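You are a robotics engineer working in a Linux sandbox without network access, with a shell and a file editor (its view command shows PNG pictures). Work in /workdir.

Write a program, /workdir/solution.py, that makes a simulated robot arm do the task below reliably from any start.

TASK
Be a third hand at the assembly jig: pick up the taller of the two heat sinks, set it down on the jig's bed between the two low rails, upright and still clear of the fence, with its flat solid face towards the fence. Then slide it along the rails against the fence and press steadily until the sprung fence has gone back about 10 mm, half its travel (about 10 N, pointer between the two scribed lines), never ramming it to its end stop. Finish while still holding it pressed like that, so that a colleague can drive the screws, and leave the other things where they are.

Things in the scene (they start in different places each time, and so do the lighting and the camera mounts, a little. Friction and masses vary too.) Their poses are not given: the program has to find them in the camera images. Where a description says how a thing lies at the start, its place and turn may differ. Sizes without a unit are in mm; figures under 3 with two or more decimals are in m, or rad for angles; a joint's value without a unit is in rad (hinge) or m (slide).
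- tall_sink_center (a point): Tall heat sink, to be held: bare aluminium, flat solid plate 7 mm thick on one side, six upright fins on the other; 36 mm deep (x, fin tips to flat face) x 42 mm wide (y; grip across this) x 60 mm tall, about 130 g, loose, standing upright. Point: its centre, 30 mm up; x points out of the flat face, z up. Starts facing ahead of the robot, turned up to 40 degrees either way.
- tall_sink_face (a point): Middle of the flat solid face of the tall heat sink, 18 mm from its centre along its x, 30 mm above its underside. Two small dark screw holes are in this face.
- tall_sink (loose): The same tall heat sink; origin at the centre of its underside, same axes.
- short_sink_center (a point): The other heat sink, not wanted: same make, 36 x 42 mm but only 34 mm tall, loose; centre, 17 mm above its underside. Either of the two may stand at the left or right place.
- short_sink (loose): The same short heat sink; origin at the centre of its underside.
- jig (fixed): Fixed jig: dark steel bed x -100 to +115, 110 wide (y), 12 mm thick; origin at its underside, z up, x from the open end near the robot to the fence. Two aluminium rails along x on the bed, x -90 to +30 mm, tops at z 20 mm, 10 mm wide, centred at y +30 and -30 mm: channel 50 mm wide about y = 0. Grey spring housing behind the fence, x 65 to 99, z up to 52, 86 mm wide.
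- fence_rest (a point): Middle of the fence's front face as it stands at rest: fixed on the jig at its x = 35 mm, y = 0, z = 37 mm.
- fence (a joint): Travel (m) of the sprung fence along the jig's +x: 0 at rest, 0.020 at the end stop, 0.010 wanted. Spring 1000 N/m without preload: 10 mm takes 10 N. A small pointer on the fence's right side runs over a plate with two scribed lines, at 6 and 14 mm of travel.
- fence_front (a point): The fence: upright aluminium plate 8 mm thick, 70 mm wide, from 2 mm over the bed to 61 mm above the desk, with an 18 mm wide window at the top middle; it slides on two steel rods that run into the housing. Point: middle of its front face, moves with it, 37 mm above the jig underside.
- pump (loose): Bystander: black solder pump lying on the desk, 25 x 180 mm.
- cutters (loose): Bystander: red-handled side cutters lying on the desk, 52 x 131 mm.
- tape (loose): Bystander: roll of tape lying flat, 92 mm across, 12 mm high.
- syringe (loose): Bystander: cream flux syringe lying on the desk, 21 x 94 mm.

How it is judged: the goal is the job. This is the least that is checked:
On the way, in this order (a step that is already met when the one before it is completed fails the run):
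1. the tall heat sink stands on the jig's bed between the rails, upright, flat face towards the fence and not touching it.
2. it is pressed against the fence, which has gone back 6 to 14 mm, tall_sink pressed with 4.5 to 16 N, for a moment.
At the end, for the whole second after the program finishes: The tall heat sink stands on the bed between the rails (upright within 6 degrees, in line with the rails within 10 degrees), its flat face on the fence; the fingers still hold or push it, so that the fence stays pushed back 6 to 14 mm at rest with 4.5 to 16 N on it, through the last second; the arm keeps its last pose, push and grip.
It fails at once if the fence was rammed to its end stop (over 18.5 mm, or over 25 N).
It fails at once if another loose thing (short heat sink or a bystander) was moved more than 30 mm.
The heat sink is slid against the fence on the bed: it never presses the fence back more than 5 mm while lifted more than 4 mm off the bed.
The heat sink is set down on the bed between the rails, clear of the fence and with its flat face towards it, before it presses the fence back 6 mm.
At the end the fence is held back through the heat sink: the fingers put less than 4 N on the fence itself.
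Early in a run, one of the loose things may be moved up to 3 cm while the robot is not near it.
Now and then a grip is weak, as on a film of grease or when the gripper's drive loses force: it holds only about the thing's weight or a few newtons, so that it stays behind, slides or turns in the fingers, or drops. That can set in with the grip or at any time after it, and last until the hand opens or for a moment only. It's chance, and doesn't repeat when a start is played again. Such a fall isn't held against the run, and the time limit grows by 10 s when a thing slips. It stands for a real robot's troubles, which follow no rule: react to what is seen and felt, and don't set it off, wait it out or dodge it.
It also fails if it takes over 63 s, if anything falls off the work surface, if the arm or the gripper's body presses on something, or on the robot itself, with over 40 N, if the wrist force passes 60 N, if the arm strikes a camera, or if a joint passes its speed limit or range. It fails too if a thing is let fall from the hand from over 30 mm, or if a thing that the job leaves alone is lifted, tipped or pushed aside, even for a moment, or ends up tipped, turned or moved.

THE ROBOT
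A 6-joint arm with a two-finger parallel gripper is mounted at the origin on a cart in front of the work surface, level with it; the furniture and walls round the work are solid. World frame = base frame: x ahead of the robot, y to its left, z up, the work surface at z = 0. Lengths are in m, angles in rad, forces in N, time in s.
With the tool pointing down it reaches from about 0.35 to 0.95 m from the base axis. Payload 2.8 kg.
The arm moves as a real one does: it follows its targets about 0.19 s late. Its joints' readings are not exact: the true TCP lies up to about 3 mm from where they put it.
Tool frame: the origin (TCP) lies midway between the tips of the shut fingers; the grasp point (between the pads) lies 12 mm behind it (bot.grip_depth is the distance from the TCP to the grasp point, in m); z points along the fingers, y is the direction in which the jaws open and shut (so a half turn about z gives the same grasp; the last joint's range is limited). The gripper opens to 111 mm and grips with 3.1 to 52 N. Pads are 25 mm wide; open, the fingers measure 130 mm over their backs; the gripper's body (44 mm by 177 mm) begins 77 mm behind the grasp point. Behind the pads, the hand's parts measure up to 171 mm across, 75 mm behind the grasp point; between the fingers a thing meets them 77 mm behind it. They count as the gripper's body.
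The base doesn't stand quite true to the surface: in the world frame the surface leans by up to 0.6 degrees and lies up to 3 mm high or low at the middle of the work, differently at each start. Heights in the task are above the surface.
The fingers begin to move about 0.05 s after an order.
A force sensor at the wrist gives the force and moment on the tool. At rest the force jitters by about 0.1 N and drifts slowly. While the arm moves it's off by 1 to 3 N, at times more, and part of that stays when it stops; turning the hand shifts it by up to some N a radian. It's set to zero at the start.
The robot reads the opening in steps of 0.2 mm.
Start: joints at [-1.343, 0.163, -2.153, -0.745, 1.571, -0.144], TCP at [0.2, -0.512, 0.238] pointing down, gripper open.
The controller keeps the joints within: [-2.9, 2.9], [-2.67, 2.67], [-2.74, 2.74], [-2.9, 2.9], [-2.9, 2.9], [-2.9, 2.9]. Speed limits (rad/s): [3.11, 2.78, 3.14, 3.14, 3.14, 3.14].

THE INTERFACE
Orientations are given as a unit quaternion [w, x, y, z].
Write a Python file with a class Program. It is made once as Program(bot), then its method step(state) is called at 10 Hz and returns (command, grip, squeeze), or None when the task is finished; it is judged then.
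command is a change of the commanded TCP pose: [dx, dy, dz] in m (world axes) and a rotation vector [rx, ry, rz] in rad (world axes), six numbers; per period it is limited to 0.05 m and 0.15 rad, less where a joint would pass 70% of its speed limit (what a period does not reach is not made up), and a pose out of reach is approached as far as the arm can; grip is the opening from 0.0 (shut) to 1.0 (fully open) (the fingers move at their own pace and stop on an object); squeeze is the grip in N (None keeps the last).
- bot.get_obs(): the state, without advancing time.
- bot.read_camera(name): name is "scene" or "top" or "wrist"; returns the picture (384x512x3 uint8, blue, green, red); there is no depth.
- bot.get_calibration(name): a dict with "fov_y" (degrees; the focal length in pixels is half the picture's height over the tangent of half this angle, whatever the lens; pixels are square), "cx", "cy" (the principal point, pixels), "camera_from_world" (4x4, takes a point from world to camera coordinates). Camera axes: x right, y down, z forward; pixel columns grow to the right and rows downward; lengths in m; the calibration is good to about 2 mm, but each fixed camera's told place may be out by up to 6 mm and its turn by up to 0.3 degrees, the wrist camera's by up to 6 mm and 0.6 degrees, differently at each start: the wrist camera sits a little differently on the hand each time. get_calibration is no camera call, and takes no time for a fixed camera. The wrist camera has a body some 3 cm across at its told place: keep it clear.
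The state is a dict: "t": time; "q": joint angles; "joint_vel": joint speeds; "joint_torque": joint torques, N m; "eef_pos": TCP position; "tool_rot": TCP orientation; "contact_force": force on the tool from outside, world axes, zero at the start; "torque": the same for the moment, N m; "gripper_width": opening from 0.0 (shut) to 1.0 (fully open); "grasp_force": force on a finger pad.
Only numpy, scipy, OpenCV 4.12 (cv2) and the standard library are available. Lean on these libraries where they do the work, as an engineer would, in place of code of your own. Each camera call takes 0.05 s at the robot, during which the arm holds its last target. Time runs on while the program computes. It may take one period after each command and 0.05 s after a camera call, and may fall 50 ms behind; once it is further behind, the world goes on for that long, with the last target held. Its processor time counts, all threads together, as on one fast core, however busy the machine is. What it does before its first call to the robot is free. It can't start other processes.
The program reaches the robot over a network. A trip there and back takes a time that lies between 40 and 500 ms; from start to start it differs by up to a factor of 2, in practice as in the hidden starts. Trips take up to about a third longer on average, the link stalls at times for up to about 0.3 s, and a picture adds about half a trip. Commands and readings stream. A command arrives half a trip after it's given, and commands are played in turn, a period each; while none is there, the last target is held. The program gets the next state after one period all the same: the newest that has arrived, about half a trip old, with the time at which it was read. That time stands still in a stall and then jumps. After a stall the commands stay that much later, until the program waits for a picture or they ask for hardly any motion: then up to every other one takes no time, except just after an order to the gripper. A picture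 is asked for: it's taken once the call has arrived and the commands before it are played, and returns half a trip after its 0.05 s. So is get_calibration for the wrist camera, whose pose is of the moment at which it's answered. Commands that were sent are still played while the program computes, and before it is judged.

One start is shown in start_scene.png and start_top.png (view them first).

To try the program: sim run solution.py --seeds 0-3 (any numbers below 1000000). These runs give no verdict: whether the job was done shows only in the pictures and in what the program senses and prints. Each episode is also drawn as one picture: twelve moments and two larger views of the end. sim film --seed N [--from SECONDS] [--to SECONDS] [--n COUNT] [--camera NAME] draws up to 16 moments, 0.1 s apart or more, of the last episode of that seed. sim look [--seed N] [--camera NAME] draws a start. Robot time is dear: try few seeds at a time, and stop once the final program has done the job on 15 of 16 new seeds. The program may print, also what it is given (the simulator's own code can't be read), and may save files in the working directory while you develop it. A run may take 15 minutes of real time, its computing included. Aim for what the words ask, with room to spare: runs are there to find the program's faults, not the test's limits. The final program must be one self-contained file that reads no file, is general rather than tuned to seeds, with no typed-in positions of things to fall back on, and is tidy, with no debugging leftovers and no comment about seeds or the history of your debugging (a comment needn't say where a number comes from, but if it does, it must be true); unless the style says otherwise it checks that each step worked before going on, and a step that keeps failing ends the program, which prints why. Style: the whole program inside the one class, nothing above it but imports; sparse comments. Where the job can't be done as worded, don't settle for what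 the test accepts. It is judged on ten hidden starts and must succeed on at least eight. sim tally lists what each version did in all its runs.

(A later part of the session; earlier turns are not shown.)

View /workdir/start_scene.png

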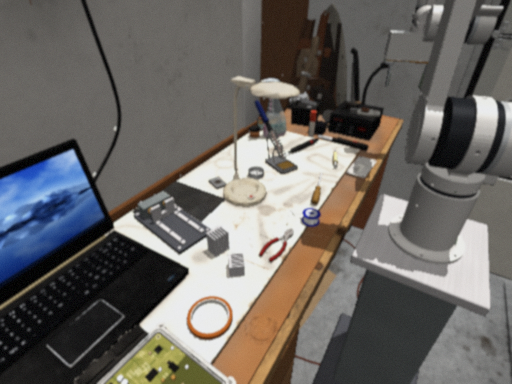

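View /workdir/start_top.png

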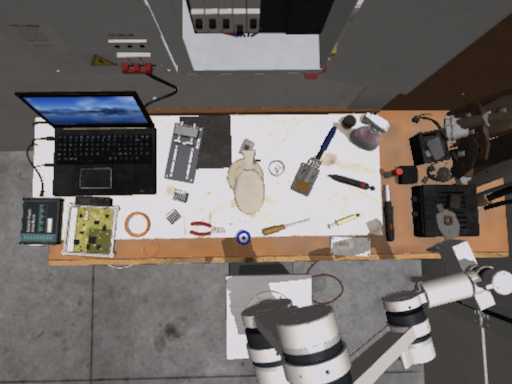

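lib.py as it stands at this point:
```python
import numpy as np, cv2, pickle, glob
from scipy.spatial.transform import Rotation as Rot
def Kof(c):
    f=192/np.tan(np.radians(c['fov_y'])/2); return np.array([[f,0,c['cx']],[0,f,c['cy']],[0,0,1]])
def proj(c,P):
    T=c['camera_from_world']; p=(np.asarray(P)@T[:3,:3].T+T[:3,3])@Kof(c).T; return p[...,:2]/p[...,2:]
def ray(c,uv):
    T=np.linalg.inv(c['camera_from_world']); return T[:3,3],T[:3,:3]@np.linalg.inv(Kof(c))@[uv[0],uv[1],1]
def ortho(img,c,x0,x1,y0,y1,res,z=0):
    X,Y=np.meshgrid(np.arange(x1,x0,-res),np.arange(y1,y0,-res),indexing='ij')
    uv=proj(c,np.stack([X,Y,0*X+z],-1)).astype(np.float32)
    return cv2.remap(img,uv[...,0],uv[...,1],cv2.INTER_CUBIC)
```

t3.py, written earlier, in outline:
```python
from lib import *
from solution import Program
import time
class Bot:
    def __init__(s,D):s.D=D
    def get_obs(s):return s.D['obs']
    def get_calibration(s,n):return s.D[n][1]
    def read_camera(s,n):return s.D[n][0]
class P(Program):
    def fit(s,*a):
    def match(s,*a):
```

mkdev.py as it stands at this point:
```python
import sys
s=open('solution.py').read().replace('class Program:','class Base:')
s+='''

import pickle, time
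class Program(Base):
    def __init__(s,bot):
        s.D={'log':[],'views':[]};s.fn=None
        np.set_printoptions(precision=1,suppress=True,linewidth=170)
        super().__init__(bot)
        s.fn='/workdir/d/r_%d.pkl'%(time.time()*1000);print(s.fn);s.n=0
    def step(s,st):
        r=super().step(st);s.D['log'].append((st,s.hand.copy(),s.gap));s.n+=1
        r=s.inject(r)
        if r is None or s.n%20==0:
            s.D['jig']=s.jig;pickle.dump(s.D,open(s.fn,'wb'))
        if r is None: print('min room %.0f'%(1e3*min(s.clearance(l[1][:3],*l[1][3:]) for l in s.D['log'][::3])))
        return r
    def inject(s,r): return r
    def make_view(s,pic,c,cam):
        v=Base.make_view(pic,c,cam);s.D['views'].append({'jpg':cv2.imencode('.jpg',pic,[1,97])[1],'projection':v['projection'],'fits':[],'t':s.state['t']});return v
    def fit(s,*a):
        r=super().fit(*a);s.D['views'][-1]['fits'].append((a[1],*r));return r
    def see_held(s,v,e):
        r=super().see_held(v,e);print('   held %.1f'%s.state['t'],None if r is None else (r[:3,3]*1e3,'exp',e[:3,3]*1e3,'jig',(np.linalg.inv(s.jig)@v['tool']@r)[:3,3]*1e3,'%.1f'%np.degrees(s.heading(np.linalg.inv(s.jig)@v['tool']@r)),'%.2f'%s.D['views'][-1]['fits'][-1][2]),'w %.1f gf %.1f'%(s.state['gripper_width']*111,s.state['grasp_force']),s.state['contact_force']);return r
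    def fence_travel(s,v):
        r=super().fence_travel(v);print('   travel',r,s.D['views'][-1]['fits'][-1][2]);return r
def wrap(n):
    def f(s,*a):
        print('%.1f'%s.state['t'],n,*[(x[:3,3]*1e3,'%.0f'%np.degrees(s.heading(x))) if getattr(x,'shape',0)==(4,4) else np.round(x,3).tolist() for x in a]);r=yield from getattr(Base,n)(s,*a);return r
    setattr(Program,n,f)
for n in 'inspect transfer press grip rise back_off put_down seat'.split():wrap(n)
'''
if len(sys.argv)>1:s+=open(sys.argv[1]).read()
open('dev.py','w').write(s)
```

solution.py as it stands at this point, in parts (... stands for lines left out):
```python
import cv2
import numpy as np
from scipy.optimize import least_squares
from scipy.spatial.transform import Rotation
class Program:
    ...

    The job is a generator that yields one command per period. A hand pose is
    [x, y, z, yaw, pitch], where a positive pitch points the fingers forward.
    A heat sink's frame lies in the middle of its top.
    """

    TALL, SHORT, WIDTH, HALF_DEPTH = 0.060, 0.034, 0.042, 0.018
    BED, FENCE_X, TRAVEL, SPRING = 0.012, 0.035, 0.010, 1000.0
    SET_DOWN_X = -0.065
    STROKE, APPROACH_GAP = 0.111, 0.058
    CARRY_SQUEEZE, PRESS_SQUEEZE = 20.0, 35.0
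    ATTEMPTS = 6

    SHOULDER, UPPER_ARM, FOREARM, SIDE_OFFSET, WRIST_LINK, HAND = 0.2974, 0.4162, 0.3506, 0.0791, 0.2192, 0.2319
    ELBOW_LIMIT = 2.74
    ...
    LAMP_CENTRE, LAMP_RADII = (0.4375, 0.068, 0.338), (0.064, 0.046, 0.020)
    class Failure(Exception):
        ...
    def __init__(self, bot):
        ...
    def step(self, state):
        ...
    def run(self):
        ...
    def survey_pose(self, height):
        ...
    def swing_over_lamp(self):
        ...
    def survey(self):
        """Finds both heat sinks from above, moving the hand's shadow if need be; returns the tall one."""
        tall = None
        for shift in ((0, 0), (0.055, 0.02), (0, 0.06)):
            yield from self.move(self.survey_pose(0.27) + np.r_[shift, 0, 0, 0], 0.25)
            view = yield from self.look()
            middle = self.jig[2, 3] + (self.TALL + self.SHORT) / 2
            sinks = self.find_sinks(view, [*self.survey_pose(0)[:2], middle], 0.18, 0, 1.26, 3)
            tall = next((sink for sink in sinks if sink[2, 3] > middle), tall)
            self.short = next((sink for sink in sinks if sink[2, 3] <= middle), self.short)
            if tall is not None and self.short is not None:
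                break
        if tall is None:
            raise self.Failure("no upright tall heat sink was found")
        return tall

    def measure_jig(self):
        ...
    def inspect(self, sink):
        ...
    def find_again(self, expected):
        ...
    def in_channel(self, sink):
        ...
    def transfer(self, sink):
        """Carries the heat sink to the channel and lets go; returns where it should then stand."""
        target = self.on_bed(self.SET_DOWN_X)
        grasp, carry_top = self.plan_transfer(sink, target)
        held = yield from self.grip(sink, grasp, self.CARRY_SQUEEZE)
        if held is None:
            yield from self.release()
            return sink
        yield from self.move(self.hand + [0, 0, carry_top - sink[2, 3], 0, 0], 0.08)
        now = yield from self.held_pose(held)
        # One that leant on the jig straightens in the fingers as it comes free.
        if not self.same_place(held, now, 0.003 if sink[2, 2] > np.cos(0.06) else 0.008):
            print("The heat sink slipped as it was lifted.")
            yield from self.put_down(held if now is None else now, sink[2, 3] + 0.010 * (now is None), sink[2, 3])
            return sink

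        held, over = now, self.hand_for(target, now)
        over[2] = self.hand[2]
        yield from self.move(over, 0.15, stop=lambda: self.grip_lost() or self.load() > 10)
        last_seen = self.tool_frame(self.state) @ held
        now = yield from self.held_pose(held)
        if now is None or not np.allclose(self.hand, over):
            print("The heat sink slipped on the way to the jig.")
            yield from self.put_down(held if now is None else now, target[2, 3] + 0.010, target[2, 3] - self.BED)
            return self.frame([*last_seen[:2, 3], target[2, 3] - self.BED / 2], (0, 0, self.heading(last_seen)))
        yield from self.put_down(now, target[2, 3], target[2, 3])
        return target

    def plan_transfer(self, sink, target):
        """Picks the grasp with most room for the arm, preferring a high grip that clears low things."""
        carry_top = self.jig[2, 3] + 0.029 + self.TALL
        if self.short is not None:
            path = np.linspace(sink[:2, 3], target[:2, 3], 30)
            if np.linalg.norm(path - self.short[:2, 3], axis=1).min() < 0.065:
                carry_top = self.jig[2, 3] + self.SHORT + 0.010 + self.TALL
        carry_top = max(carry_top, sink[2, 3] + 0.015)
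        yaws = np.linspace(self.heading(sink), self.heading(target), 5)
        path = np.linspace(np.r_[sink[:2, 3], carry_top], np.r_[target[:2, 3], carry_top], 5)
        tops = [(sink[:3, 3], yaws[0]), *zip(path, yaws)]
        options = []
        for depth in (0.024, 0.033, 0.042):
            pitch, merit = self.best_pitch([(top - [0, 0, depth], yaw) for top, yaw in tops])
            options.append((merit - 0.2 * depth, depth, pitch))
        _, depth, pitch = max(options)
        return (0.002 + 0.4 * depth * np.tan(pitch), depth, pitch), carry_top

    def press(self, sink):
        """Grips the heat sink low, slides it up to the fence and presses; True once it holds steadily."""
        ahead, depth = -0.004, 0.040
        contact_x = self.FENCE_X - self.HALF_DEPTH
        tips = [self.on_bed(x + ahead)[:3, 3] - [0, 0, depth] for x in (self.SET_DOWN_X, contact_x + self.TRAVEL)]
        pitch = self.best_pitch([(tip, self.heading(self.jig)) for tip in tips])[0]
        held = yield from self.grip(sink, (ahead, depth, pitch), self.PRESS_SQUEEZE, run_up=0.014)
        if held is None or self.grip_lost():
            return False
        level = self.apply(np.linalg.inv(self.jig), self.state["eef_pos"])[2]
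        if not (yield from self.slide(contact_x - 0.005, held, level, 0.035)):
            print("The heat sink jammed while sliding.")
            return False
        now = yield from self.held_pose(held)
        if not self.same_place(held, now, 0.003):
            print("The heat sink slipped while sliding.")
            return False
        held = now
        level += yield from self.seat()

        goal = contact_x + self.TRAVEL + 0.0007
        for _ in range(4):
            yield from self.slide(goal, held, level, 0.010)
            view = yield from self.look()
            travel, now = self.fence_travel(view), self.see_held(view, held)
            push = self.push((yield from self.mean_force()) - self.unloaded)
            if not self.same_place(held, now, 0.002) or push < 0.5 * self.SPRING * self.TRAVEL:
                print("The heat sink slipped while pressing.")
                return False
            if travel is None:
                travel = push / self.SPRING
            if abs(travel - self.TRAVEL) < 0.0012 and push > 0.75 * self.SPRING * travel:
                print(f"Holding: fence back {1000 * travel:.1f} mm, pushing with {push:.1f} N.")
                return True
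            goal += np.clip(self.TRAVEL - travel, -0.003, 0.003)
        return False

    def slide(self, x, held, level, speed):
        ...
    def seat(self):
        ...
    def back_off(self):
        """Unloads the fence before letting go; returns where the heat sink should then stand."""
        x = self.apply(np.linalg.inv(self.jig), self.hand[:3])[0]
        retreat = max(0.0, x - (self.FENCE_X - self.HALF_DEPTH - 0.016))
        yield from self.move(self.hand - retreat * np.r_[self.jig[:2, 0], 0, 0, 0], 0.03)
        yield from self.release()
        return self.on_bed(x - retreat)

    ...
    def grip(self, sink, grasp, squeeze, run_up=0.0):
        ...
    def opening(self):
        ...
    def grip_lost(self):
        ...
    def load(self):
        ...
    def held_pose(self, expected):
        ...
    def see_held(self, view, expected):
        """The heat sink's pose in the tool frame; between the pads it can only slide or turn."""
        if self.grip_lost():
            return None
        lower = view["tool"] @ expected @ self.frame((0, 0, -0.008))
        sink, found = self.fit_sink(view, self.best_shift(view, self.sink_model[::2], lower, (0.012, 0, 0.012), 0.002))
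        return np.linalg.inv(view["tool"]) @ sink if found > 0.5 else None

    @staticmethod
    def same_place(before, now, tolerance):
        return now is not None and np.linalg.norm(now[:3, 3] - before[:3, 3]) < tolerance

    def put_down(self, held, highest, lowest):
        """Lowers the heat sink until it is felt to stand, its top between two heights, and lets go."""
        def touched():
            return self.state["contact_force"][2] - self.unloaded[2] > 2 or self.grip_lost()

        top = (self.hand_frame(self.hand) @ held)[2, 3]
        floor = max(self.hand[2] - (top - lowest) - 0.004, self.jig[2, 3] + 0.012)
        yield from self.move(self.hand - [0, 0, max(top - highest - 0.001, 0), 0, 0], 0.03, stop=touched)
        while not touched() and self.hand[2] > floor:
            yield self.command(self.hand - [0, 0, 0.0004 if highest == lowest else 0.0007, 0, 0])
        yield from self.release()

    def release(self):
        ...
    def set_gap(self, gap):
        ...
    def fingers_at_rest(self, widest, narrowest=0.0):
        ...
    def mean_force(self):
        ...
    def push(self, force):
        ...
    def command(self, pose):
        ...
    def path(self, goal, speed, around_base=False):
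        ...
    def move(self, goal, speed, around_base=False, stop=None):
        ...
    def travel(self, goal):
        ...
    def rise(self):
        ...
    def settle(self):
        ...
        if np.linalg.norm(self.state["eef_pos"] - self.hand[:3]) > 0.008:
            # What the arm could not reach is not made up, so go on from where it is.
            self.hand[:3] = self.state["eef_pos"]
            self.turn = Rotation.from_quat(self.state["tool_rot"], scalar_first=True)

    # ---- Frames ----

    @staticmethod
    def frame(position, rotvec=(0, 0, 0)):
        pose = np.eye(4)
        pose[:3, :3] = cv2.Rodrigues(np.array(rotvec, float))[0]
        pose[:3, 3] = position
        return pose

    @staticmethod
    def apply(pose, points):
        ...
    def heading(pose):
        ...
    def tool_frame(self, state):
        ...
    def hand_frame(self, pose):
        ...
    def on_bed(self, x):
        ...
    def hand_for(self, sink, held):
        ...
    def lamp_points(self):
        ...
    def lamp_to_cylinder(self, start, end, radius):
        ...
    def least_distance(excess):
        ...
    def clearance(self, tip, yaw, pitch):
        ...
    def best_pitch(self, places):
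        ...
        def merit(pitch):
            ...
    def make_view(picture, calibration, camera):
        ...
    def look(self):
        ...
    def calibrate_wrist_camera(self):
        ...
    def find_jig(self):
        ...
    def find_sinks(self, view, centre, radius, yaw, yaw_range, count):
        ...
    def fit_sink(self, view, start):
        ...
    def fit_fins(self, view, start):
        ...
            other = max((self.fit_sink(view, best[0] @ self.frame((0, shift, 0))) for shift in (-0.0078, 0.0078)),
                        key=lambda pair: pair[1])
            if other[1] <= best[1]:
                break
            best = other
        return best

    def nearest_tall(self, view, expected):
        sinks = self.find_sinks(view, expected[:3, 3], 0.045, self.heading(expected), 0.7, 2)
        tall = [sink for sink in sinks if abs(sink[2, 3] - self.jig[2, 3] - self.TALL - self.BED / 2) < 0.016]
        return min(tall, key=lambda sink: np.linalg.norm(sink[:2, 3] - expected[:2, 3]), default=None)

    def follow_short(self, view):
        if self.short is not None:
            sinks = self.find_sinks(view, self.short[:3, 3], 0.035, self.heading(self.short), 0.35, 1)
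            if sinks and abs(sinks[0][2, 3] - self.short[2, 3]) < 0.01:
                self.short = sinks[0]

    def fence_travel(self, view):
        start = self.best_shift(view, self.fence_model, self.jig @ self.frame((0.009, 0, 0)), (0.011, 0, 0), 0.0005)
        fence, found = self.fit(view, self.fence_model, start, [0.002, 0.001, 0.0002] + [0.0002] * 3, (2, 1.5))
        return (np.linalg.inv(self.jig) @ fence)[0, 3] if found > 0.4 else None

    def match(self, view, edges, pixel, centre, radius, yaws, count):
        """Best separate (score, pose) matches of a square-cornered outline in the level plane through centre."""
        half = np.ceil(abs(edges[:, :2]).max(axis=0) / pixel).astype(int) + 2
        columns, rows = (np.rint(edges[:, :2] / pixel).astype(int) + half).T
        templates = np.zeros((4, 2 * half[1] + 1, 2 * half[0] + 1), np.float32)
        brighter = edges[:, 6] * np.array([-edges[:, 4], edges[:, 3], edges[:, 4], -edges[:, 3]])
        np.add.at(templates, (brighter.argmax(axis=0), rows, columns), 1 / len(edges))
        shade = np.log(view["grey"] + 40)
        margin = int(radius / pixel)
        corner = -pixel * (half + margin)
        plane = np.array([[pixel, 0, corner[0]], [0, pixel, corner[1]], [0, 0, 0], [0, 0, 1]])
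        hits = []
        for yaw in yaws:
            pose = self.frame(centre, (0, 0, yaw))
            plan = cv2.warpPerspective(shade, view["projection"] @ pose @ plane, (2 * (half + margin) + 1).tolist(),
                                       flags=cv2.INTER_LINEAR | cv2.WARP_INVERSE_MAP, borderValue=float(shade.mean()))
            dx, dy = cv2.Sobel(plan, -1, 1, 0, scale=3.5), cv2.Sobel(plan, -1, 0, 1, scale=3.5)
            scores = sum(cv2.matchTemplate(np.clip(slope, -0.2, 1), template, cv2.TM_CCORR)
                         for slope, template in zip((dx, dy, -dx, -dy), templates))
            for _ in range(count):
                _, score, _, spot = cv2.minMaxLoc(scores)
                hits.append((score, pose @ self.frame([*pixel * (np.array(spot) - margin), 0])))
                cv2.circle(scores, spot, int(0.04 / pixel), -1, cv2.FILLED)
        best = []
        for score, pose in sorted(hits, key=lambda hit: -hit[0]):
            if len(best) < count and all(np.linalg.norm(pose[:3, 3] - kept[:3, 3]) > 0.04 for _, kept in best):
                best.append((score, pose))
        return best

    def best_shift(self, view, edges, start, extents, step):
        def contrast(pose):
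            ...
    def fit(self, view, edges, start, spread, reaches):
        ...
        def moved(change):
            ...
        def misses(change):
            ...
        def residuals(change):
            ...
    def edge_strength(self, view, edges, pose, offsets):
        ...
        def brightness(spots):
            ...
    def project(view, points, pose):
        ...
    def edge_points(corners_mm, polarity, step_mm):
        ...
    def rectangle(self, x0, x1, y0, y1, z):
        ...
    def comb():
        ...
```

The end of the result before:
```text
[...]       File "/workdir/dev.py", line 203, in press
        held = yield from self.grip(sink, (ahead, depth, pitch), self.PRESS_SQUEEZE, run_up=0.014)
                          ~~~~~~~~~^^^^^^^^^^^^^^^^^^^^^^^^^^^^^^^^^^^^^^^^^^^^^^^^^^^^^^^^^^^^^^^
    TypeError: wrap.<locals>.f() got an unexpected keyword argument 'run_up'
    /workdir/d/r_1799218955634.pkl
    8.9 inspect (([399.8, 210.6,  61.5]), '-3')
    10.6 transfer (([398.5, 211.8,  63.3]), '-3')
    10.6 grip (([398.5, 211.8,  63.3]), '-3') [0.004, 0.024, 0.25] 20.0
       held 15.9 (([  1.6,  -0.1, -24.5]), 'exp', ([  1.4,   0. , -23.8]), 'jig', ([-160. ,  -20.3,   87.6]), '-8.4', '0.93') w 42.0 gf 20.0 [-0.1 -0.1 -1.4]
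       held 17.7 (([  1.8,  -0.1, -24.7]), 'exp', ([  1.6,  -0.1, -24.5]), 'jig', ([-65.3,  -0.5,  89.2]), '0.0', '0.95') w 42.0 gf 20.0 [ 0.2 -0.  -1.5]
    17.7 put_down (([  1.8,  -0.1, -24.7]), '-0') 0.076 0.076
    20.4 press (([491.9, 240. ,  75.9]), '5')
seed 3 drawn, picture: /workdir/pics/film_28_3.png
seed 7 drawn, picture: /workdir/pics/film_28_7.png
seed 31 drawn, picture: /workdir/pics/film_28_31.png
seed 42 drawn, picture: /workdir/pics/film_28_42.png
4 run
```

```bash
cd /workdir; sed -i 's/def f(s,\*a):/def f(s,*a,**k):/; s/getattr(Base,n)(s,\*a)/getattr(Base,n)(s,*a,**k)/' mkdev.py; python3 mkdev.py; sim run dev.py --seeds 3,7,31,37 | sed 's/array//g'
cat > t5.py <<'E'
from lib import *
from solution import Program
from t3 import Bot
D=pickle.load(open(sorted(glob.glob('d/s_*.pkl'))[0],'rb'));p=Program(Bot(D));rng=np.random.default_rng(1);R=[]
for i in range(250):
    p.jig=p.frame([rng.uniform(.55,.615),rng.uniform(.228,.31),0],[0,0,rng.uniform(-.26,.26)])
    while 1:
        xy=rng.uniform([.33,.14],[.5,.42])
        if np.hypot(*xy)>.39 and p.apply(np.linalg.inv(p.jig),[*xy,0])[0]<-.125:break
    y=rng.uniform(-.8,.8);s=p.frame([*xy,.06],[0,0,y]);t=p.on_bed(p.SET_DOWN_X)
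    p.short=p.frame([*(xy+t[:2,3])/2,.034]) if i%4==0 else None
    hp=p.best_pitch([(s[:3,3]+[0,0,.025],y)])[0];c0=p.clearance(s[:3,3]+[0,0,.025],y,hp)
    (a,d,pi),top=p.plan_transfer(s,t)
    c1=min(p.clearance(np.r_[xy,z],y,pi) for z in(.073,.06-d))
    c2=min(p.clearance(np.r_[xy*(1-u)+u*t[:2,3],top-d],y*(1-u)+u*p.heading(t),pi) for u in np.linspace(0,1,12))
    tips=[p.on_bed(x-.004)[:3,3]-[0,0,.04] for x in(-.065,.027)];pp=p.best_pitch([(k,p.heading(t)) for k in tips])[0];c3=min(p.clearance(k,p.heading(t),pp) for k in tips)
    p.hand=np.array([p.jig[0,3]-.09,p.survey_pose(0)[1],.11,0,.4]);c4=min(p.clearance(q[:3],*q[3:]) for q in np.linspace(p.survey_pose(.27),p.hand,12))
    R.append([*xy*1e3,y,*p.jig[:2,3]*1e3,p.heading(t),hp,d*1e3,pi,pp,*np.array([c0,c1,c2,c3,c4])*1e3])
R=np.array(R);np.set_printoptions(precision=2,suppress=True,linewidth=170)
print(np.percentile(R[:,-5:],[0,2,5,10,50],axis=0));print(R[R[:,-5:].min(1)<4])
E
python3 t5.py
```

```text
seed 3: ran (30.07 s, 1.05 s of it while the program computed)
  peaks (forces smoothed over 0.04 s; joint_speed as a share of its limit): {'wrist_N': 17.21, 'joint_speed': 0.47}
  printed:
    /workdir/d/r_1799219091044.pkl
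    8.8 inspect (([460. , 336.9,  55.6]), '-20')
    10.6 transfer (([458.9, 337.4,  59.2]), '-19')
    10.6 grip (([458.9, 337.4,  59.2]), '-19') [0.004, 0.024, 0.25] 20.0
       held 15.8 (([  1.2,   0.1, -23.6]), 'exp', ([  1.2,   0. , -23.8]), 'jig', ([-141.8,  104.6,   88.2]), '-21.2', '0.77') w 42.0 gf 20.0 [ 0.4 -0.3 -2.3]
       held 17.9 (([  1.3,   0.1, -23.8]), 'exp', ([  1.2,   0.1, -23.6]), 'jig', ([-65.3,  -0.4,  88.8]), '0.2', '0.83') w 42.0 gf 20.0 [-0.4  0.2 -2.2]
    17.9 put_down (([  1.3,   0.1, -23.8]), '-0') 0.071 0.071
    20.4 press (([539.7, 234.7,  71.5]), '2')
    20.4 grip (([539.7, 234.7,  71.5]), '2') [-0.004, 0.04, 0.4] 35.0
       held 26.2 (([ 19. ,   0.1, -34.5]), 'exp', ([ 19.1,   0. , -34.8]), 'jig', ([12.3, -0.5, 72.5]), '0.3', '0.93') w 41.8 gf 35.0 [-1.3  0.1  5.3]
    26.2 seat
       travel 0.010211152528755818 0.6029411764705884
       held 28.4 (([ 18.7,   0.1, -34.6]), 'exp', ([ 19. ,   0.1, -34.5]), 'jig', ([26.6, -0.2, 72.6]), '0.3', '0.90') w 41.8 gf 35.0 [-13.2  -2.3   9.9]
    Holding: fence back 10.2 mm, pushing with 13.5 N.
    min room 17
seed 7: ran (30.64 s, 1.22 s of it while the program computed)
  peaks (forces smoothed over 0.04 s; joint_speed as a share of its limit): {'wrist_N': 18.19, 'joint_speed': 0.47}
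  printed:
    /workdir/d/r_1799219091166.pkl
    8.8 inspect (([447.5, 336.3,  59. ]), '24')
    10.6 transfer (([447. , 337. ,  62.5]), '24')
    10.6 grip (([447. , 337. ,  62.5]), '24') [0.004, 0.024, 0.25] 20.0
       held 16.0 (([  2.2,   0. , -25. ]), 'exp', ([  1.6,   0. , -23.8]), 'jig', ([-169.8,   80.9,   88.2]), '31.9', '0.85') w 42.0 gf 20.0 [-0.5  0.1 -0.9]
       held 18.1 (([  2.2,   0. , -25.1]), 'exp', ([  2.2,   0. , -25. ]), 'jig', ([-65.3,  -0.2,  90. ]), '0.0', '0.89') w 42.0 gf 20.0 [-0.4  0.4 -1.3]
    18.1 put_down (([  2.2,   0. , -25.1]), '-0') 0.076 0.076
    20.6 press (([540. , 241.2,  75.7]), '-8')
    20.6 grip (([540. , 241.2,  75.7]), '-8') [-0.004, 0.04, 0.35] 35.0
       held 26.7 (([ 17.8,   0.1, -36.1]), 'exp', ([ 17.7,   0. , -36.3]), 'jig', ([12.8, -0.4, 72.4]), '0.4', '0.97') w 41.8 gf 34.9 [-1.6  0.   5.9]
    26.7 seat
       travel 0.01009933410510544 0.7279411764705884
       held 29.0 (([ 17.6,   0.1, -36.1]), 'exp', ([ 17.8,   0.1, -36.1]), 'jig', ([26.6, -0.2, 72.4]), '0.3', '0.91') w 41.8 gf 34.9 [-13.8  -0.1  11.4]
    Holding: fence back 10.1 mm, pushing with 13.4 N.
    min room 18
seed 31: ran (30.13 s, 0.99 s of it while the program computed)
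  peaks (forces smoothed over 0.04 s; joint_speed as a share of its limit): {'wrist_N': 18.19, 'joint_speed': 0.45}
  printed:
    /workdir/d/r_1799219091096.pkl
    8.5 inspect (([442.2, 256.9,  59.2]), '-26')
    10.5 transfer (([441.3, 257.7,  60.6]), '-26')
    10.5 grip (([441.3, 257.7,  60.6]), '-26') [0.004, 0.024, 0.25] 20.0
       held 15.8 (([  1.8,   0.2, -25.3]), 'exp', ([  1.3,   0. , -24. ]), 'jig', ([-175. ,   14.8,   89.3]), '-24.6', '0.93') w 42.0 gf 20.0 [-0.6  0.  -1.3]
       held 17.7 (([  1.8,   0.2, -25.4]), 'exp', ([  1.8,   0.2, -25.3]), 'jig', ([-65.3,  -0.4,  90.7]), '0.1', '0.91') w 42.0 gf 20.0 [-0.5 -0.3 -1.4]
    17.7 put_down (([  1.8,   0.2, -25.4]), '-0') 0.075 0.075
    20.3 press (([551.5, 239.6,  75. ]), '-1')
    20.3 grip (([551.5, 239.6,  75. ]), '-1') [-0.004, 0.04, 0.4] 35.0
       held 26.3 (([ 19. ,   0.1, -35. ]), 'exp', ([ 19. ,   0. , -34.7]), 'jig', ([12.4, -0.5, 73.4]), '0.1', '0.98') w 41.8 gf 35.0 [-0.4  0.  -1.3]
    26.3 seat
       travel 0.010154144199928328 0.6205882352941177
       held 28.4 (([ 19. ,   0.2, -34.9]), 'exp', ([ 19. ,   0.1, -35. ]), 'jig', ([26.9, -0.4, 72.8]), '0.1', '0.95') w 41.8 gf 35.0 [-14.5  -2.1  10.2]
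    Holding: fence back 10.2 mm, pushing with 14.3 N.
    min room 16
seed 37: ran (31.2 s, 0.99 s of it while the program computed)
  peaks (forces smoothed over 0.04 s; joint_speed as a share of its limit): {'wrist_N': 16.14, 'joint_speed': 0.44}
  printed:
    /workdir/d/r_1799219092046.pkl
    8.5 inspect (([448.4, 171.7,  55.9]), '-63')
    11.2 transfer (([447.2, 173. ,  58.2]), '-63')
    11.2 grip (([447.2, 173. ,  58.2]), '-63') [0.004, 0.024, 0.25] 20.0
       held 16.3 (([  1. ,  -0. , -24.6]), 'exp', ([  1.2,   0. , -24. ]), 'jig', ([-174.6, -116.1,   86.9]), '-68.3', '0.84') w 42.0 gf 20.0 [ 0.1  0.2 -1.6]
       held 19.0 (([  1. ,  -0. , -24.5]), 'exp', ([  1. ,  -0. , -24.6]), 'jig', ([-65.1,  -0.9,  89.4]), '-0.1', '0.88') w 42.0 gf 20.0 [ 0.4 -0.5 -1.3]
    19.0 put_down (([  1. ,  -0. , -24.5]), '0') 0.069 0.069
    21.5 press (([546. , 298.8,  68.9]), '6')
    21.5 grip (([546. , 298.8,  68.9]), '6') [-0.004, 0.04, 0.25] 35.0
       held 27.4 (([ 13.8,  -0.3, -37.4]), 'exp', ([ 13.6,   0. , -37.1]), 'jig', ([12.2, -0.2, 71.8]), '0.0', '0.95') w 42.0 gf 34.9 [-1.  -0.5  5. ]
    27.4 seat
       travel 0.009693469243941877 0.9617647058823531
       held 29.5 (([ 13.7,  -0.3, -37.4]), 'exp', ([ 13.8,  -0.3, -37.4]), 'jig', ([26.6, -0.3, 71.8]), '0.1', '0.96') w 42.0 gf 34.9 [-11.9  -2.4  10.2]
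    Holding: fence back 9.7 mm, pushing with 12.5 N.
    min room 44
seed 3 drawn, picture: /workdir/pics/film_32_3.png
seed 7 drawn, picture: /workdir/pics/film_32_7.png
seed 31 drawn, picture: /workdir/pics/film_32_31.png
seed 37 drawn, picture: /workdir/pics/film_32_37.png
4 run
[[11.57 -0.29 -0.29  5.16 42.39]
 [16.92  6.1   3.94  9.2  43.05]
 [18.3  10.13 10.96 14.16 45.06]
 [18.93 15.63 15.99 18.58 47.8 ]
 [47.91 50.16 45.59 37.42 65.88]]
[[330.99 213.5   -0.13 594.94 242.64  -0.05  -0.1   33.    -0.     0.25  20.6    0.8    0.89  17.6   58.74]
 [358.1  184.47   0.65 597.74 228.33   0.08  -0.05  42.    -0.     0.4   20.83   8.73   3.95  11.13  56.44]
 [373.43 153.55   0.15 583.55 278.23   0.11  -0.05  24.     0.05   0.25  18.66  -0.29  -0.29  38.73  67.95]
 [369.72 144.09   0.16 587.74 284.24  -0.04  -0.05  33.    -0.     0.25  11.57   3.41   3.49  44.48  63.25]
 [363.54 158.24  -0.07 561.33 266.3   -0.23  -0.1   24.    -0.     0.25  18.33   3.12   3.2   45.86  75.  ]
 [334.26 202.5    0.21 588.59 244.98   0.16  -0.1   42.    -0.05   0.3   21.9    8.7    2.19  18.61  63.94]]
```

```bash
cd /workdir; sed -i 's/0.18, 0, 1.26, 3)/0.18, 0, 1.4, 3)/' solution.py
mk(){ cat > inj.py <<E
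def inject(s,r):
    if r is None or s.jig is None: return r
    x,y,z=s.apply(np.linalg.inv(s.jig),s.hand[:3]);k=getattr(s,'k',0);closed=s.gap==0
    if k==0 and closed and s.opening()<.043 and ($2): k=1;print('INJECT %.1f'%s.state['t'])
    if k>0:
        k+=1
        if not closed or k>$4: k=-1
        else: r=(r[0],$3)
    s.k=k;return r
Program.inject=inject
E
python3 mkdev.py inj.py; cp dev.py dev_$1.py; }
mk a "x>-.15 and z>.06" "44/111,3.1" 5
mk b "x>-.105 and z>.06" "44/111,3.1" 5
mk c "x>-.03" "0,3.1" 999
mk d "s.push(s.state['contact_force']-s.unloaded)>11" "0,3.1" 999
for m in a:0 b:2 c:4 d:6; do sim run dev_${m%:*}.py --seeds ${m#*:} | sed 's/array//g' | cut -c1-190 ; done
```

```text
seed 0: ran (47.63 s, 1.7 s of it while the program computed)
  peaks (forces smoothed over 0.04 s; joint_speed as a share of its limit): {'wrist_N': 17.19, 'joint_speed': 0.47}
  printed:
    /workdir/d/r_1799219591412.pkl
    8.6 inspect (([409.1, 381.6,  60.6]), '20')
    10.5 transfer (([408.2, 381.3,  64.9]), '20')
    10.5 grip (([408.2, 381.3,  64.9]), '20') [0.004, 0.024, 0.25] 20.0
       held 15.5 (([  1.7,   0.1, -23.8]), 'exp', ([  1.5,   0. , -23.8]), 'jig', ([-225.5,   89.9,   86.5]), '34.5', '0.79') w 42.0 gf 20.0 [-0.8 -0.5 -1.4]
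    INJECT 16.3
       held 17.8 None w 0.4 gf 0.0 [-1.   0.1 -0.7]
    The heat sink slipped on the way to the jig.
    17.8 put_down (([  1.7,   0.1, -23.8]), '0') 0.086 0.064
    19.2 rise
    20.4 inspect (([505.8, 288.1,  70.4]), '-5')
    29.0 transfer (([455. , 333.9,  64.4]), '6')
    29.0 grip (([455. , 333.9,  64.4]), '6') [0.004, 0.024, 0.25] 20.0
       held 33.6 (([  1.2,   0.1, -24.1]), 'exp', ([  1.3,   0. , -23.9]), 'jig', ([-168.8,   55.2,   87.2]), '20.2', '0.80') w 42.0 gf 20.0 [-0.4  0.  -1.2]
       held 35.4 (([  1.2,   0.1, -24.2]), 'exp', ([  1.2,   0.1, -24.1]), 'jig', ([-65.2,  -0.1,  89. ]), '0.0', '0.84') w 42.0 gf 20.0 [-0.8 -0.  -1.3]
    35.4 put_down (([  1.2,   0.1, -24.2]), '0') 0.076 0.076
    38.0 press (([542.7, 253.9,  76.6]), '-14')
    38.0 grip (([542.7, 253.9,  76.6]), '-14') [-0.004, 0.04, 0.3] 35.0
       held 43.8 (([ 15.3,   0.1, -36.3]), 'exp', ([ 15.3,   0. , -36.5]), 'jig', ([12.4, -0.5, 72.1]), '0.3', '0.93') w 41.8 gf 35.0 [-1.9  0.3  5. ]
    43.8 seat
       travel 0.009873264636252821 0.8926470588235295
       held 45.9 (([ 15.2,   0.1, -36.3]), 'exp', ([ 15.3,   0.1, -36.3]), 'jig', ([26.6, -0.2, 72.2]), '0.3', '0.93') w 41.8 gf 35.0 [-13.7   0.9   9.7]
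    Holding: fence back 9.9 mm, pushing with 13.4 N.
    min room 20
seed 0 drawn, picture: /workdir/pics/film_33_0.png
1 run
seed 2: ran (50.29 s, 1.52 s of it while the program computed)
  peaks (forces smoothed over 0.04 s; joint_speed as a share of its limit): {'wrist_N': 17.04, 'joint_speed': 0.51}
  printed:
    /workdir/d/r_1799219717486.pkl
    8.8 inspect (([413.8, 404.1,  57. ]), '-51')
    11.4 transfer (([412.4, 403.5,  62.2]), '-50')
    11.4 grip (([412.4, 403.5,  62.2]), '-50') [0.004, 0.024, 0.25] 20.0
       held 16.5 (([  0.4,   0.1, -22.4]), 'exp', ([  1.2,   0. , -23.8]), 'jig', ([-167.3,   99.3,   85.2]), '-38.1', '0.78') w 42.0 gf 20.0 [ 0.3 -0.2 -1.6]
    INJECT 17.2
       held 18.8 None w 0.4 gf 0.0 [0.1 0.1 0.2]
    The heat sink slipped on the way to the jig.
    18.8 put_down (([  0.4,   0.1, -22.4]), '0') 0.084 0.062
    20.1 rise
    21.3 inspect (([475.4, 309.2,  67.6]), '-20')
    31.5 transfer (([437.9, 350.4,  61.6]), '-34')
    31.5 grip (([437.9, 350.4,  61.6]), '-34') [0.004, 0.024, 0.25] 20.0
       held 36.2 (([  1.4,   0.2, -24.4]), 'exp', ([  1.2,   0. , -23.8]), 'jig', ([-130.8,   52.2,   87.8]), '-21.8', '0.83') w 42.0 gf 20.0 [ 0.   0.2 -1.5]
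       held 38.1 (([  1.3,   0.2, -24.1]), 'exp', ([  1.4,   0.2, -24.4]), 'jig', ([-65.1,  -0.3,  88.9]), '0.1', '0.90') w 42.0 gf 20.0 [ 0.2 -0.4 -1.1]
    38.1 put_down (([  1.3,   0.2, -24.1]), '-0') 0.074 0.074
    40.7 press (([491.8, 284.9,  74.3]), '-12')
    40.7 grip (([491.8, 284.9,  74.3]), '-12') [-0.004, 0.04, 0.25] 35.0
       held 46.5 (([ 13.7,   0.2, -36.9]), 'exp', ([ 13.7,   0. , -37.5]), 'jig', ([12.6, -0.6, 72.3]), '0.3', '0.96') w 41.8 gf 34.9 [-1.4 -0.1  5. ]
    46.5 seat
       travel 0.00948777589967048 0.8529411764705882
       held 48.6 (([ 13.6,   0.2, -36.9]), 'exp', ([ 13.7,   0.2, -36.9]), 'jig', ([26.4, -0.2, 72.3]), '0.3', '0.96') w 41.8 gf 34.9 [-12.8   0.4   9.9]
    Holding: fence back 9.5 mm, pushing with 12.8 N.
    min room 51
seed 2 drawn, picture: /workdir/pics/film_34_2.png
1 run
seed 4: ran (42.23 s, 1.37 s of it while the program computed)
  peaks (forces smoothed over 0.04 s; joint_speed as a share of its limit): {'wrist_N': 16.32, 'joint_speed': 0.51}
  printed:
    /workdir/d/r_1799219857363.pkl
    9.5 inspect (([381.1, 258.5,  61.1]), '-34')
    11.9 transfer (([380.2, 259.1,  63.2]), '-35')
    11.9 grip (([380.2, 259.1,  63.2]), '-35') [0.004, 0.024, 0.25] 20.0
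       held 17.7 (([  1.4,  -0.1, -24.5]), 'exp', ([  1.3,   0. , -24. ]), 'jig', ([-194.5,  -20.5,   88.1]), '-22.2', '0.87') w 42.0 gf 20.0 [ 0.8  0.4 -1.8]
       held 19.9 (([  1.5,  -0.1, -24.8]), 'exp', ([  1.4,  -0.1, -24.5]), 'jig', ([-65.1,  -0.5,  89.5]), '-0.0', '0.90') w 42.0 gf 20.0 [ 0.2  0.3 -1.4]
    19.9 put_down (([  1.5,  -0.1, -24.8]), '0') 0.074 0.074
    22.7 press (([512. , 251.2,  74.8]), '-12')
    22.7 grip (([512. , 251.2,  74.8]), '-12') [-0.004, 0.04, 0.25] 35.0
    INJECT 26.9
       held 29.0 (([ 13.6,  -0.2, -37.6]), 'exp', ([ 13.6,   0. , -37.3]), 'jig', ([12.1, -0.3, 72.7]), '0.0', '0.98') w 42.0 gf 3.1 [-1.1 -0.2  5. ]
    29.0 seat
       travel 0.004992084507213557 0.8544117647058823
       held 31.4 (([  9.2,  -0.2, -39.7]), 'exp', ([ 13.6,  -0.2, -37.6]), 'jig', ([22. , -0.2, 72.6]), '0.1', '0.97') w 42.0 gf 3.1 [-5.6  2.2  1.1]
    The heat sink slipped while pressing.
    31.7 back_off
    33.8 press (([579.8, 232.8,  74.9]), '-12')
    33.8 grip (([579.8, 232.8,  74.9]), '-12') [-0.004, 0.04, 0.25] 35.0
       held 38.0 (([ 13.4,  -0.1, -36.8]), 'exp', ([ 13.4,   0. , -37.1]), 'jig', ([12.2,  0.1, 72.8]), '0.1', '0.95') w 41.8 gf 35.0 [-0.9 -0.5  5.1]
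    38.0 seat
       travel 0.009851693545373408 0.8985294117647059
       held 40.4 (([ 13.3,  -0.2, -36.8]), 'exp', ([ 13.4,  -0.1, -36.8]), 'jig', ([26.9, -0.2, 72.8]), '0.0', '0.96') w 41.8 gf 35.0 [-12.2   1.6  10.6]
    Holding: fence back 9.9 mm, pushing with 12.7 N.
    min room 25
seed 4 drawn, picture: /workdir/pics/film_35_4.png
1 run
seed 6: ran (31.12 s, 0.9 s of it while the program computed)
  peaks (forces smoothed over 0.04 s; joint_speed as a share of its limit): {'wrist_N': 16.6, 'joint_speed': 0.48}
  printed:
    /workdir/d/r_1799219999585.pkl
    9.0 inspect (([427.3, 223.5,  61.6]), '-13')
    10.7 transfer (([426.1, 224.3,  62.6]), '-14')
    10.7 grip (([426.1, 224.3,  62.6]), '-14') [0.004, 0.024, 0.25] 20.0
       held 16.2 (([  1.6,  -0. , -24.9]), 'exp', ([  1.4,   0. , -24. ]), 'jig', ([-162.9,  -70. ,   87.4]), '-9.8', '0.89') w 42.0 gf 20.0 [-0.2  0.  -1. ]
       held 18.4 (([  1.6,  -0. , -25. ]), 'exp', ([  1.6,  -0. , -24.9]), 'jig', ([-65.1,  -0.5,  89.6]), '-0.1', '0.94') w 42.0 gf 20.0 [-0.5  0.1 -0.9]
    18.4 put_down (([  1.6,  -0. , -25. ]), '0') 0.074 0.074
    21.0 press (([529.5, 286.9,  75. ]), '-4')
    21.0 grip (([529.5, 286.9,  75. ]), '-4') [-0.004, 0.04, 0.25] 35.0
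       held 27.1 (([ 13.4,  -0.1, -37. ]), 'exp', ([ 13.5,   0. , -37.2]), 'jig', ([12.2, -0.4, 73. ]), '0.3', '0.98') w 41.8 gf 35.0 [-1.2 -0.1  5.3]
    27.1 seat
       travel 0.009929530356096894 0.9808823529411765
       held 29.4 (([ 13.3,  -0.1, -37. ]), 'exp', ([ 13.4,  -0.1, -37. ]), 'jig', ([26.8, -0.3, 72.9]), '0.2', '0.98') w 41.8 gf 34.9 [-12.7  -1.1  10.7]
    INJECT 29.4
    Holding: fence back 9.9 mm, pushing with 8.9 N.
    min room 42
seed 6 drawn, picture: /workdir/pics/film_36_6.png
1 run
```

```bash
cd /workdir; python3 - <<'E'
s=open('solution.py').read()
def rep(a,b):
    global s
    assert s.count(a)==1,a
    s=s.replace(a,b)
def between(a,b,new):
    global s
    i=s.index(a);j=s.index(b,i);s=s[:i]+new+s[j:]
rep("0.18, 0, 1.4, 3)","0.18, 0, 1.4, 3)")
between("    def nearest_tall","    def follow_short",'''    def nearest_tall(self, view, expected):
        middle = self.jig[2, 3] + (self.TALL + self.SHORT) / 2
        for radius, count in ((0.025, 1), (0.09, 2)):
            for sink in self.find_sinks(view, expected[:3, 3], radius, self.heading(expected), 0.7, count):
                if middle < sink[2, 3] < middle + 0.04:
                    return sink
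        return None

''')
between("    def fence_travel","    def match(",'''    def fence_travel(self, view, held):
        """How far back the fence is seen to be, or, where its edges are faint, the face that presses it."""
        to_jig = np.linalg.inv(self.jig)
        face = (to_jig @ view["tool"] @ held)[0, 3] + self.HALF_DEPTH - self.FENCE_X
        fence, found = self.fit(view, self.fence_model, self.jig @ self.frame((face, 0, 0)),
                                [0.002, 0.001] + [0.0002] * 4, (4, 2))
        return (to_jig @ fence)[0, 3] if found > 0.4 else face

''')
between("            travel, now = self.fence_travel","                print(f\"Holding",'''            before = self.push(self.state["contact_force"] - self.unloaded)
            now = self.see_held(view, held)
            travel = None if now is None else self.fence_travel(view, now)
            yield self.command(self.hand)
            push = self.push(self.state["contact_force"] - self.unloaded)
            if not self.holds(held, now, 0.002) or push < max(before - 1.5, 0.6 * self.SPRING * travel):
                print("The heat sink slipped while pressing.")
                return False
            if abs(travel - self.TRAVEL) < 0.0012:
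''')
rep('''    @staticmethod
    def same_place(before, now, tolerance):
        return now is not None and np.linalg.norm(now[:3, 3] - before[:3, 3]) < tolerance
''','''    def holds(self, before, now, tolerance):
        firm = self.state["grasp_force"] > 0.5 * self.squeeze
        return firm and now is not None and np.linalg.norm(now[:3, 3] - before[:3, 3]) < tolerance
''')
s=s.replace("self.same_place(","self.holds(")
between("        def touched():","        yield from self.release()\n\n    def release",'''        def support():
            return np.inf if self.grip_lost() else self.state["contact_force"][2] - hanging

        hanging = self.state["contact_force"][2]
        top = (self.hand_frame(self.hand) @ held)[2, 3]
        floor = max(self.hand[2] - (top - lowest) - 0.004, self.jig[2, 3] + 0.012)
        yield from self.move(self.hand - [0, 0, max(top - highest - 0.001, 0), 0, 0], 0.03, stop=lambda: support() > 6)
        while support() < 3 and self.hand[2] > floor:
            yield self.command(self.hand - [0, 0, 0.0004 if highest == lowest else 0.0007, 0, 0])
''')
between("        carry_top = self.jig[2, 3] + 0.029","        yaws = np.lin",'''        route = np.linspace(sink[:2, 3], target[:2, 3], 30)
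        free = self.short is not None and np.linalg.norm(route - self.short[:2, 3], axis=1).min() > 0.065
        obstacle = self.jig[2, 3] + (self.RAIL_TOP if free else self.SHORT)
        carry_top = max(obstacle + 0.009 + self.TALL, sink[2, 3] + 0.015)
''')
rep("BED, FENCE_X, TRAVEL, SPRING = 0.012, 0.035","BED, RAIL_TOP, FENCE_X, TRAVEL, SPRING = 0.012, 0.020, 0.035")
open('solution.py','w').write(s)
E
sed -i 's/def fence_travel(s,v):/def fence_travel(s,*v):/; s/super().fence_travel(v)/super().fence_travel(*v)/' mkdev.py
mk(){ cat > inj.py <<E
def inject(s,r):
    if r is None or s.jig is None: return r
    x,y,z=s.apply(np.linalg.inv(s.jig),s.hand[:3]);k=getattr(s,'k',0);closed=s.gap==0
    if k==0 and closed and s.opening()<.043 and ($2): k=1;print('INJECT %.1f'%s.state['t'])
    if k>0:
        k+=1
        if not closed or k>$4: k=-1
        else: r=(r[0],$3)
    s.k=k;return r
Program.inject=inject
E
python3 mkdev.py inj.py; cp dev.py dev_$1.py; }
mk b "x>-.08 and z>.055" "44/111,3.1" 3
mk d "s.push(s.state['contact_force']-s.unloaded)>8" "0,3.1" 999
for m in b:1,6,7 d:5; do sim run dev_${m%:*}.py --seeds ${m#*:} | sed 's/array//g' | cut -c1-190 ; done
```

```text
seed 1: ran (44.28 s, 1.3 s of it while the program computed)
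  peaks (forces smoothed over 0.04 s; joint_speed as a share of its limit): {'wrist_N': 26.37, 'joint_speed': 0.47}
  printed:
    /workdir/d/r_1799220208579.pkl
    9.4 inspect (([452.1, 263.4,  59.6]), '-29')
    11.6 transfer (([451.1, 264.2,  61.3]), '-29')
    11.6 grip (([451.1, 264.2,  61.3]), '-29') [0.004, 0.024, 0.25] 20.0
       held 17.3 (([  0.9,   0.1, -23.6]), 'exp', ([  1.4,   0. , -24.1]), 'jig', ([-141.5,    4.3,   86.2]), '-41.5', '0.88') w 42.0 gf 20.0 [-0.   0.3 -1.7]
    INJECT 18.3
       held 19.8 (([-8.1, -1.4, -9.5]), 'exp', ([  0.9,   0.1, -23.6]), 'jig', ([-70. ,   1.2,  72.5]), '-3.0', '0.87') w 42.9 gf 20.1 [-1.   0.7  5.5]
    19.8 put_down (([-8.1, -1.4, -9.5]), '3') 0.072 0.072
    21.8 transfer (([522.7, 278.2,  70.3]), '10')
    21.8 grip (([522.7, 278.2,  70.3]), '10') [0.004, 0.024, 0.25] 20.0
       held 25.4 None w 46.4 gf 18.6 [ 0.3  0.4 -1.1]
    The heat sink slipped as it was lifted.
    25.4 put_down (([  1.4,   0. , -23.5]), '-0') 0.08 0.07
    26.4 transfer (([521.8, 282. ,  70.3]), '9')
    26.4 grip (([521.8, 282. ,  70.3]), '9') [0.004, 0.024, 0.25] 20.0
       held 30.1 None w 44.9 gf 18.8 [ 0.3  0.4 -0.9]
    The heat sink slipped as it was lifted.
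    30.1 put_down (([  1.6,   0. , -24. ]), '-0') 0.08 0.07
    33.8 press (([524.9, 279.1,  72.2]), '10')
    33.8 grip (([524.9, 279.1,  72.2]), '10') [-0.004, 0.04, 0.25] 35.0
       held 40.2 (([ 14.1,   0. , -37.5]), 'exp', ([ 14.1,   0. , -37.8]), 'jig', ([12.3, -0.4, 72.2]), '0.0', '0.98') w 41.8 gf 35.0 [-1.4  0.2  5.2]
    40.2 seat
       held 42.6 (([ 14.1,   0. , -37.5]), 'exp', ([ 14.1,   0. , -37.5]), 'jig', ([26.8, -0.3, 72.2]), '0.0', '0.98') w 41.8 gf 35.0 [-11.8  -2.2  10.3]
       travel 0.009881458000515542 0.913235294117647
    Holding: fence back 9.9 mm, pushing with 12.3 N.
    min room 42
seed 6: ran (56.91 s, 1.42 s of it while the program computed)
  peaks (forces smoothed over 0.04 s; joint_speed as a share of its limit): {'wrist_N': 17.65, 'joint_speed': 0.48}
  printed:
    /workdir/d/r_1799220208577.pkl
    9.1 inspect (([427.3, 223.5,  61.5]), '-13')
    10.9 transfer (([426.3, 224.3,  62.8]), '-14')
    10.9 grip (([426.3, 224.3,  62.8]), '-14') [0.004, 0.024, 0.25] 20.0
       held 16.7 (([  1.5,  -0. , -24.7]), 'exp', ([  1.4,   0. , -24. ]), 'jig', ([-162.9,  -70.2,   87.9]), '-9.7', '0.92') w 42.0 gf 20.0 [-0.1 -0.3 -1.1]
    INJECT 17.6
       held 18.9 (([-13.8,  -1.5,  -9. ]), 'exp', ([  1.5,  -0. , -24.7]), 'jig', ([-75.1,   1.3,  71.5]), '-2.0', '0.86') w 42.7 gf 20.2 [-1.3  0.3  5. ]
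    18.9 put_down (([-13.8,  -1.5,  -9. ]), '2') 0.075 0.075
    20.6 transfer (([519. , 289.9,  74.1]), '-6')
    20.6 grip (([519. , 289.9,  74.1]), '-6') [0.004, 0.024, 0.25] 20.0
       held 24.1 None w 46.4 gf 18.6 [-0.2 -0.1 -1.2]
    The heat sink slipped as it was lifted.
    24.1 put_down (([  1.2,   0. , -23.6]), '-0') 0.084 0.074
    25.1 transfer (([519.3, 294.6,  74.6]), '-7')
    25.1 grip (([519.3, 294.6,  74.6]), '-7') [0.004, 0.024, 0.25] 20.0
       held 28.4 (([  1.7,  -0.6, -24.4]), 'exp', ([  0.9,   0. , -23.5]), 'jig', ([-74.7,   7. ,  88.5]), '-2.2', '0.90') w 42.7 gf 19.7 [-0.2  0.  -0.8]
       held 29.7 (([  1.7,  -0.6, -24.5]), 'exp', ([  1.7,  -0.6, -24.4]), 'jig', ([-65.3,  -0.4,  89.1]), '0.5', '0.89') w 42.0 gf 17.0 [ 0.2 -0.8 -1.6]
    29.7 put_down (([  1.7,  -0.6, -24.5]), '-1') 0.075 0.075
    32.5 press (([528.9, 286. ,  75. ]), '-4')
    32.5 grip (([528.9, 286. ,  75. ]), '-4') [-0.004, 0.04, 0.25] 35.0
       held 38.5 (([ 12.6,  -0. , -37.9]), 'exp', ([ 13.5,   0. , -37.1]), 'jig', ([11. , -0.4, 72. ]), '0.1', '0.99') w 42.0 gf 4.1 [-0.8  0.  -0.4]
    The heat sink slipped while sliding.
    38.5 back_off
    40.1 press (([601.9, 279.8,  73.8]), '-4')
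    40.1 grip (([601.9, 279.8,  73.8]), '-4') [-0.004, 0.04, 0.25] 35.0
       held 44.0 (([ 13.7,  -0. , -38. ]), 'exp', ([ 13.4,   0. , -37. ]), 'jig', ([12.2, -0.7, 71.9]), '-0.0', '0.98') w 42.0 gf 17.1 [-0.8 -0.   0.9]
    The heat sink slipped while sliding.
    44.0 back_off
    45.5 press (([602.7, 279.3,  74.5]), '-4')
    45.5 grip (([602.7, 279.3,  74.5]), '-4') [-0.004, 0.04, 0.25] 35.0
       held 49.3 (([ 13.4,  -0.1, -36.7]), 'exp', ([ 13.5,   0. , -37.2]), 'jig', ([12.8, -1.4, 71.7]), '0.1', '0.97') w 41.8 gf 35.0 [-1.1 -0.4  4.1]
    49.3 seat
       held 52.9 (([ 13.4,  -0.1, -36.7]), 'exp', ([ 13.4,  -0.1, -36.7]), 'jig', ([24.6,  4.4, 71.7]), '0.6', '1.00') w 41.8 gf 35.0 [-10.9   0.7   9.1]
       travel 0.007846052504175915 0.9676470588235294
       held 55.3 (([ 13.3,  -0.1, -36.7]), 'exp', ([ 13.4,  -0.1, -36.7]), 'jig', ([26.2,  4.5, 71.8]), '0.6', '1.00') w 41.8 gf 35.0 [-11.6   1.5   6.8]
       travel 0.009434724625861257 0.9338235294117647
    Holding: fence back 9.4 mm, pushing with 11.6 N.
    min room 42
seed 7: ran (35.65 s, 1.06 s of it while the program computed)
  peaks (forces smoothed over 0.04 s; joint_speed as a share of its limit): {'wrist_N': 18.45, 'joint_speed': 0.47}
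  printed:
    /workdir/d/r_1799220208775.pkl
    8.7 inspect (([447.5, 336.3,  59. ]), '24')
    10.5 transfer (([446.9, 337. ,  62.6]), '24')
    10.5 grip (([446.9, 337. ,  62.6]), '24') [0.004, 0.024, 0.25] 20.0
       held 15.7 (([  2.3,   0. , -25. ]), 'exp', ([  1.7,   0. , -23.9]), 'jig', ([-169.7,   81. ,   88.6]), '32.0', '0.87') w 42.0 gf 20.0 [ 0.2  0.3 -1.4]
    INJECT 16.6
       held 17.7 (([ -6.3,   1.1, -15.9]), 'exp', ([  2.3,   0. , -25. ]), 'jig', ([-71.4,  -1.3,  78.9]), '1.8', '0.79') w 42.9 gf 19.6 [-0.1  0.1 -1.2]
    17.7 put_down (([ -6.3,   1.1, -15.9]), '-2') 0.076 0.076
    19.4 transfer (([534.3, 238.7,  76.3]), '-8')
    19.4 grip (([534.3, 238.7,  76.3]), '-8') [0.004, 0.024, 0.25] 20.0
       held 22.5 (([  2. ,   0.1, -27.9]), 'exp', ([  1.3,   0. , -23.7]), 'jig', ([-69.8,  -4. ,  92.3]), '0.4', '0.88') w 42.0 gf 19.9 [-0.2 -0.  -1.2]
       held 23.7 (([  2.1,   0.1, -28. ]), 'exp', ([  2. ,   0.1, -27.9]), 'jig', ([-64.1,  -1.7,  93.6]), '-0.3', '0.88') w 42.0 gf 19.9 [-0.4  0.  -1.5]
    23.7 put_down (([  2.1,   0.1, -28. ]), '0') 0.076 0.076
    26.2 press (([541.6, 241. ,  75.6]), '-9')
    26.2 grip (([541.6, 241. ,  75.6]), '-9') [-0.004, 0.04, 0.35] 35.0
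       held 32.0 (([ 17.8,   0.1, -36.2]), 'exp', ([ 17.6,   0. , -36.1]), 'jig', ([12.4, -0.4, 72.4]), '0.4', '0.97') w 41.8 gf 34.9 [-1.2 -0.2  3.6]
    32.0 seat
       held 34.1 (([ 17.6,   0.1, -36.2]), 'exp', ([ 17.8,   0.1, -36.2]), 'jig', ([26.4, -0.1, 72.4]), '0.3', '0.91') w 41.8 gf 34.9 [-13.7  -0.4  10.9]
       travel 0.009816386891829842 0.7882352941176473
    Holding: fence back 9.8 mm, pushing with 13.3 N.
    min room 18
seed 1 drawn, picture: /workdir/pics/film_39_1.png
seed 6 drawn, picture: /workdir/pics/film_39_6.png
seed 7 drawn, picture: /workdir/pics/film_39_7.png
3 run
seed 5: ran (40.4 s, 1.04 s of it while the program computed)
  peaks (forces smoothed over 0.04 s; joint_speed as a share of its limit): {'wrist_N': 16.46, 'joint_speed': 0.51}
  printed:
    /workdir/d/r_1799220410128.pkl
    9.3 inspect (([368. , 227.4,  58.7]), '-37')
    11.6 transfer (([367.3, 227.9,  60.5]), '-38')
    11.6 grip (([367.3, 227.9,  60.5]), '-38') [0.004, 0.024, 0.25] 20.0
       held 17.2 (([  1.3,   0.1, -24.8]), 'exp', ([  1.3,   0. , -24. ]), 'jig', ([-167.9,  -91.9,   89.2]), '-31.2', '0.95') w 42.0 gf 20.0 [-0.  -0.2 -1. ]
       held 19.5 (([  1.4,   0.1, -25.1]), 'exp', ([  1.3,   0.1, -24.8]), 'jig', ([-64.9,  -0.6,  90. ]), '0.1', '0.92') w 42.0 gf 20.0 [-0.2  0.1 -1. ]
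    19.5 put_down (([  1.4,   0.1, -25.1]), '-0') 0.074 0.074
    22.2 press (([480.7, 307.1,  73.3]), '-6')
    22.2 grip (([480.7, 307.1,  73.3]), '-6') [-0.004, 0.04, 0.25] 35.0
       held 28.2 (([ 13.9,   0.1, -37.7]), 'exp', ([ 13.6,   0. , -37.2]), 'jig', ([12.5, -0.5, 72.1]), '0.3', '0.98') w 41.8 gf 35.0 [-1.5 -0.3  4.9]
    28.2 seat
    INJECT 29.7
       held 30.5 (([ 10.2,   0.2, -39.5]), 'exp', ([ 13.9,   0.1, -37.7]), 'jig', ([22.3, -0.3, 72.2]), '-0.0', '0.99') w 42.0 gf 3.1 [-6.3  1.3  1.4]
       travel 0.005404417186047561 0.8985294117647058
    The heat sink slipped while pressing.
    30.6 back_off
    32.6 press (([550.6, 295.7,  73.6]), '-7')
    32.6 grip (([550.6, 295.7,  73.6]), '-7') [-0.004, 0.04, 0.25] 35.0
       held 36.4 (([ 13.6,   0.2, -37.1]), 'exp', ([ 13.5,   0. , -37.1]), 'jig', ([12.5, -0.5, 72.4]), '0.1', '0.97') w 41.8 gf 34.9 [-1.3 -0.8  5.2]
    36.4 seat
       held 38.8 (([ 13.5,   0.2, -37.1]), 'exp', ([ 13.6,   0.2, -37.1]), 'jig', ([26.7, -0.2, 72.3]), '0.0', '0.99') w 41.8 gf 34.9 [-13.3   0.9   9.7]
       travel 0.009772877177896988 0.9470588235294118
    Holding: fence back 9.8 mm, pushing with 13.0 N.
    min room 21
seed 5 drawn, picture: /workdir/pics/film_40_5.png
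1 run
```

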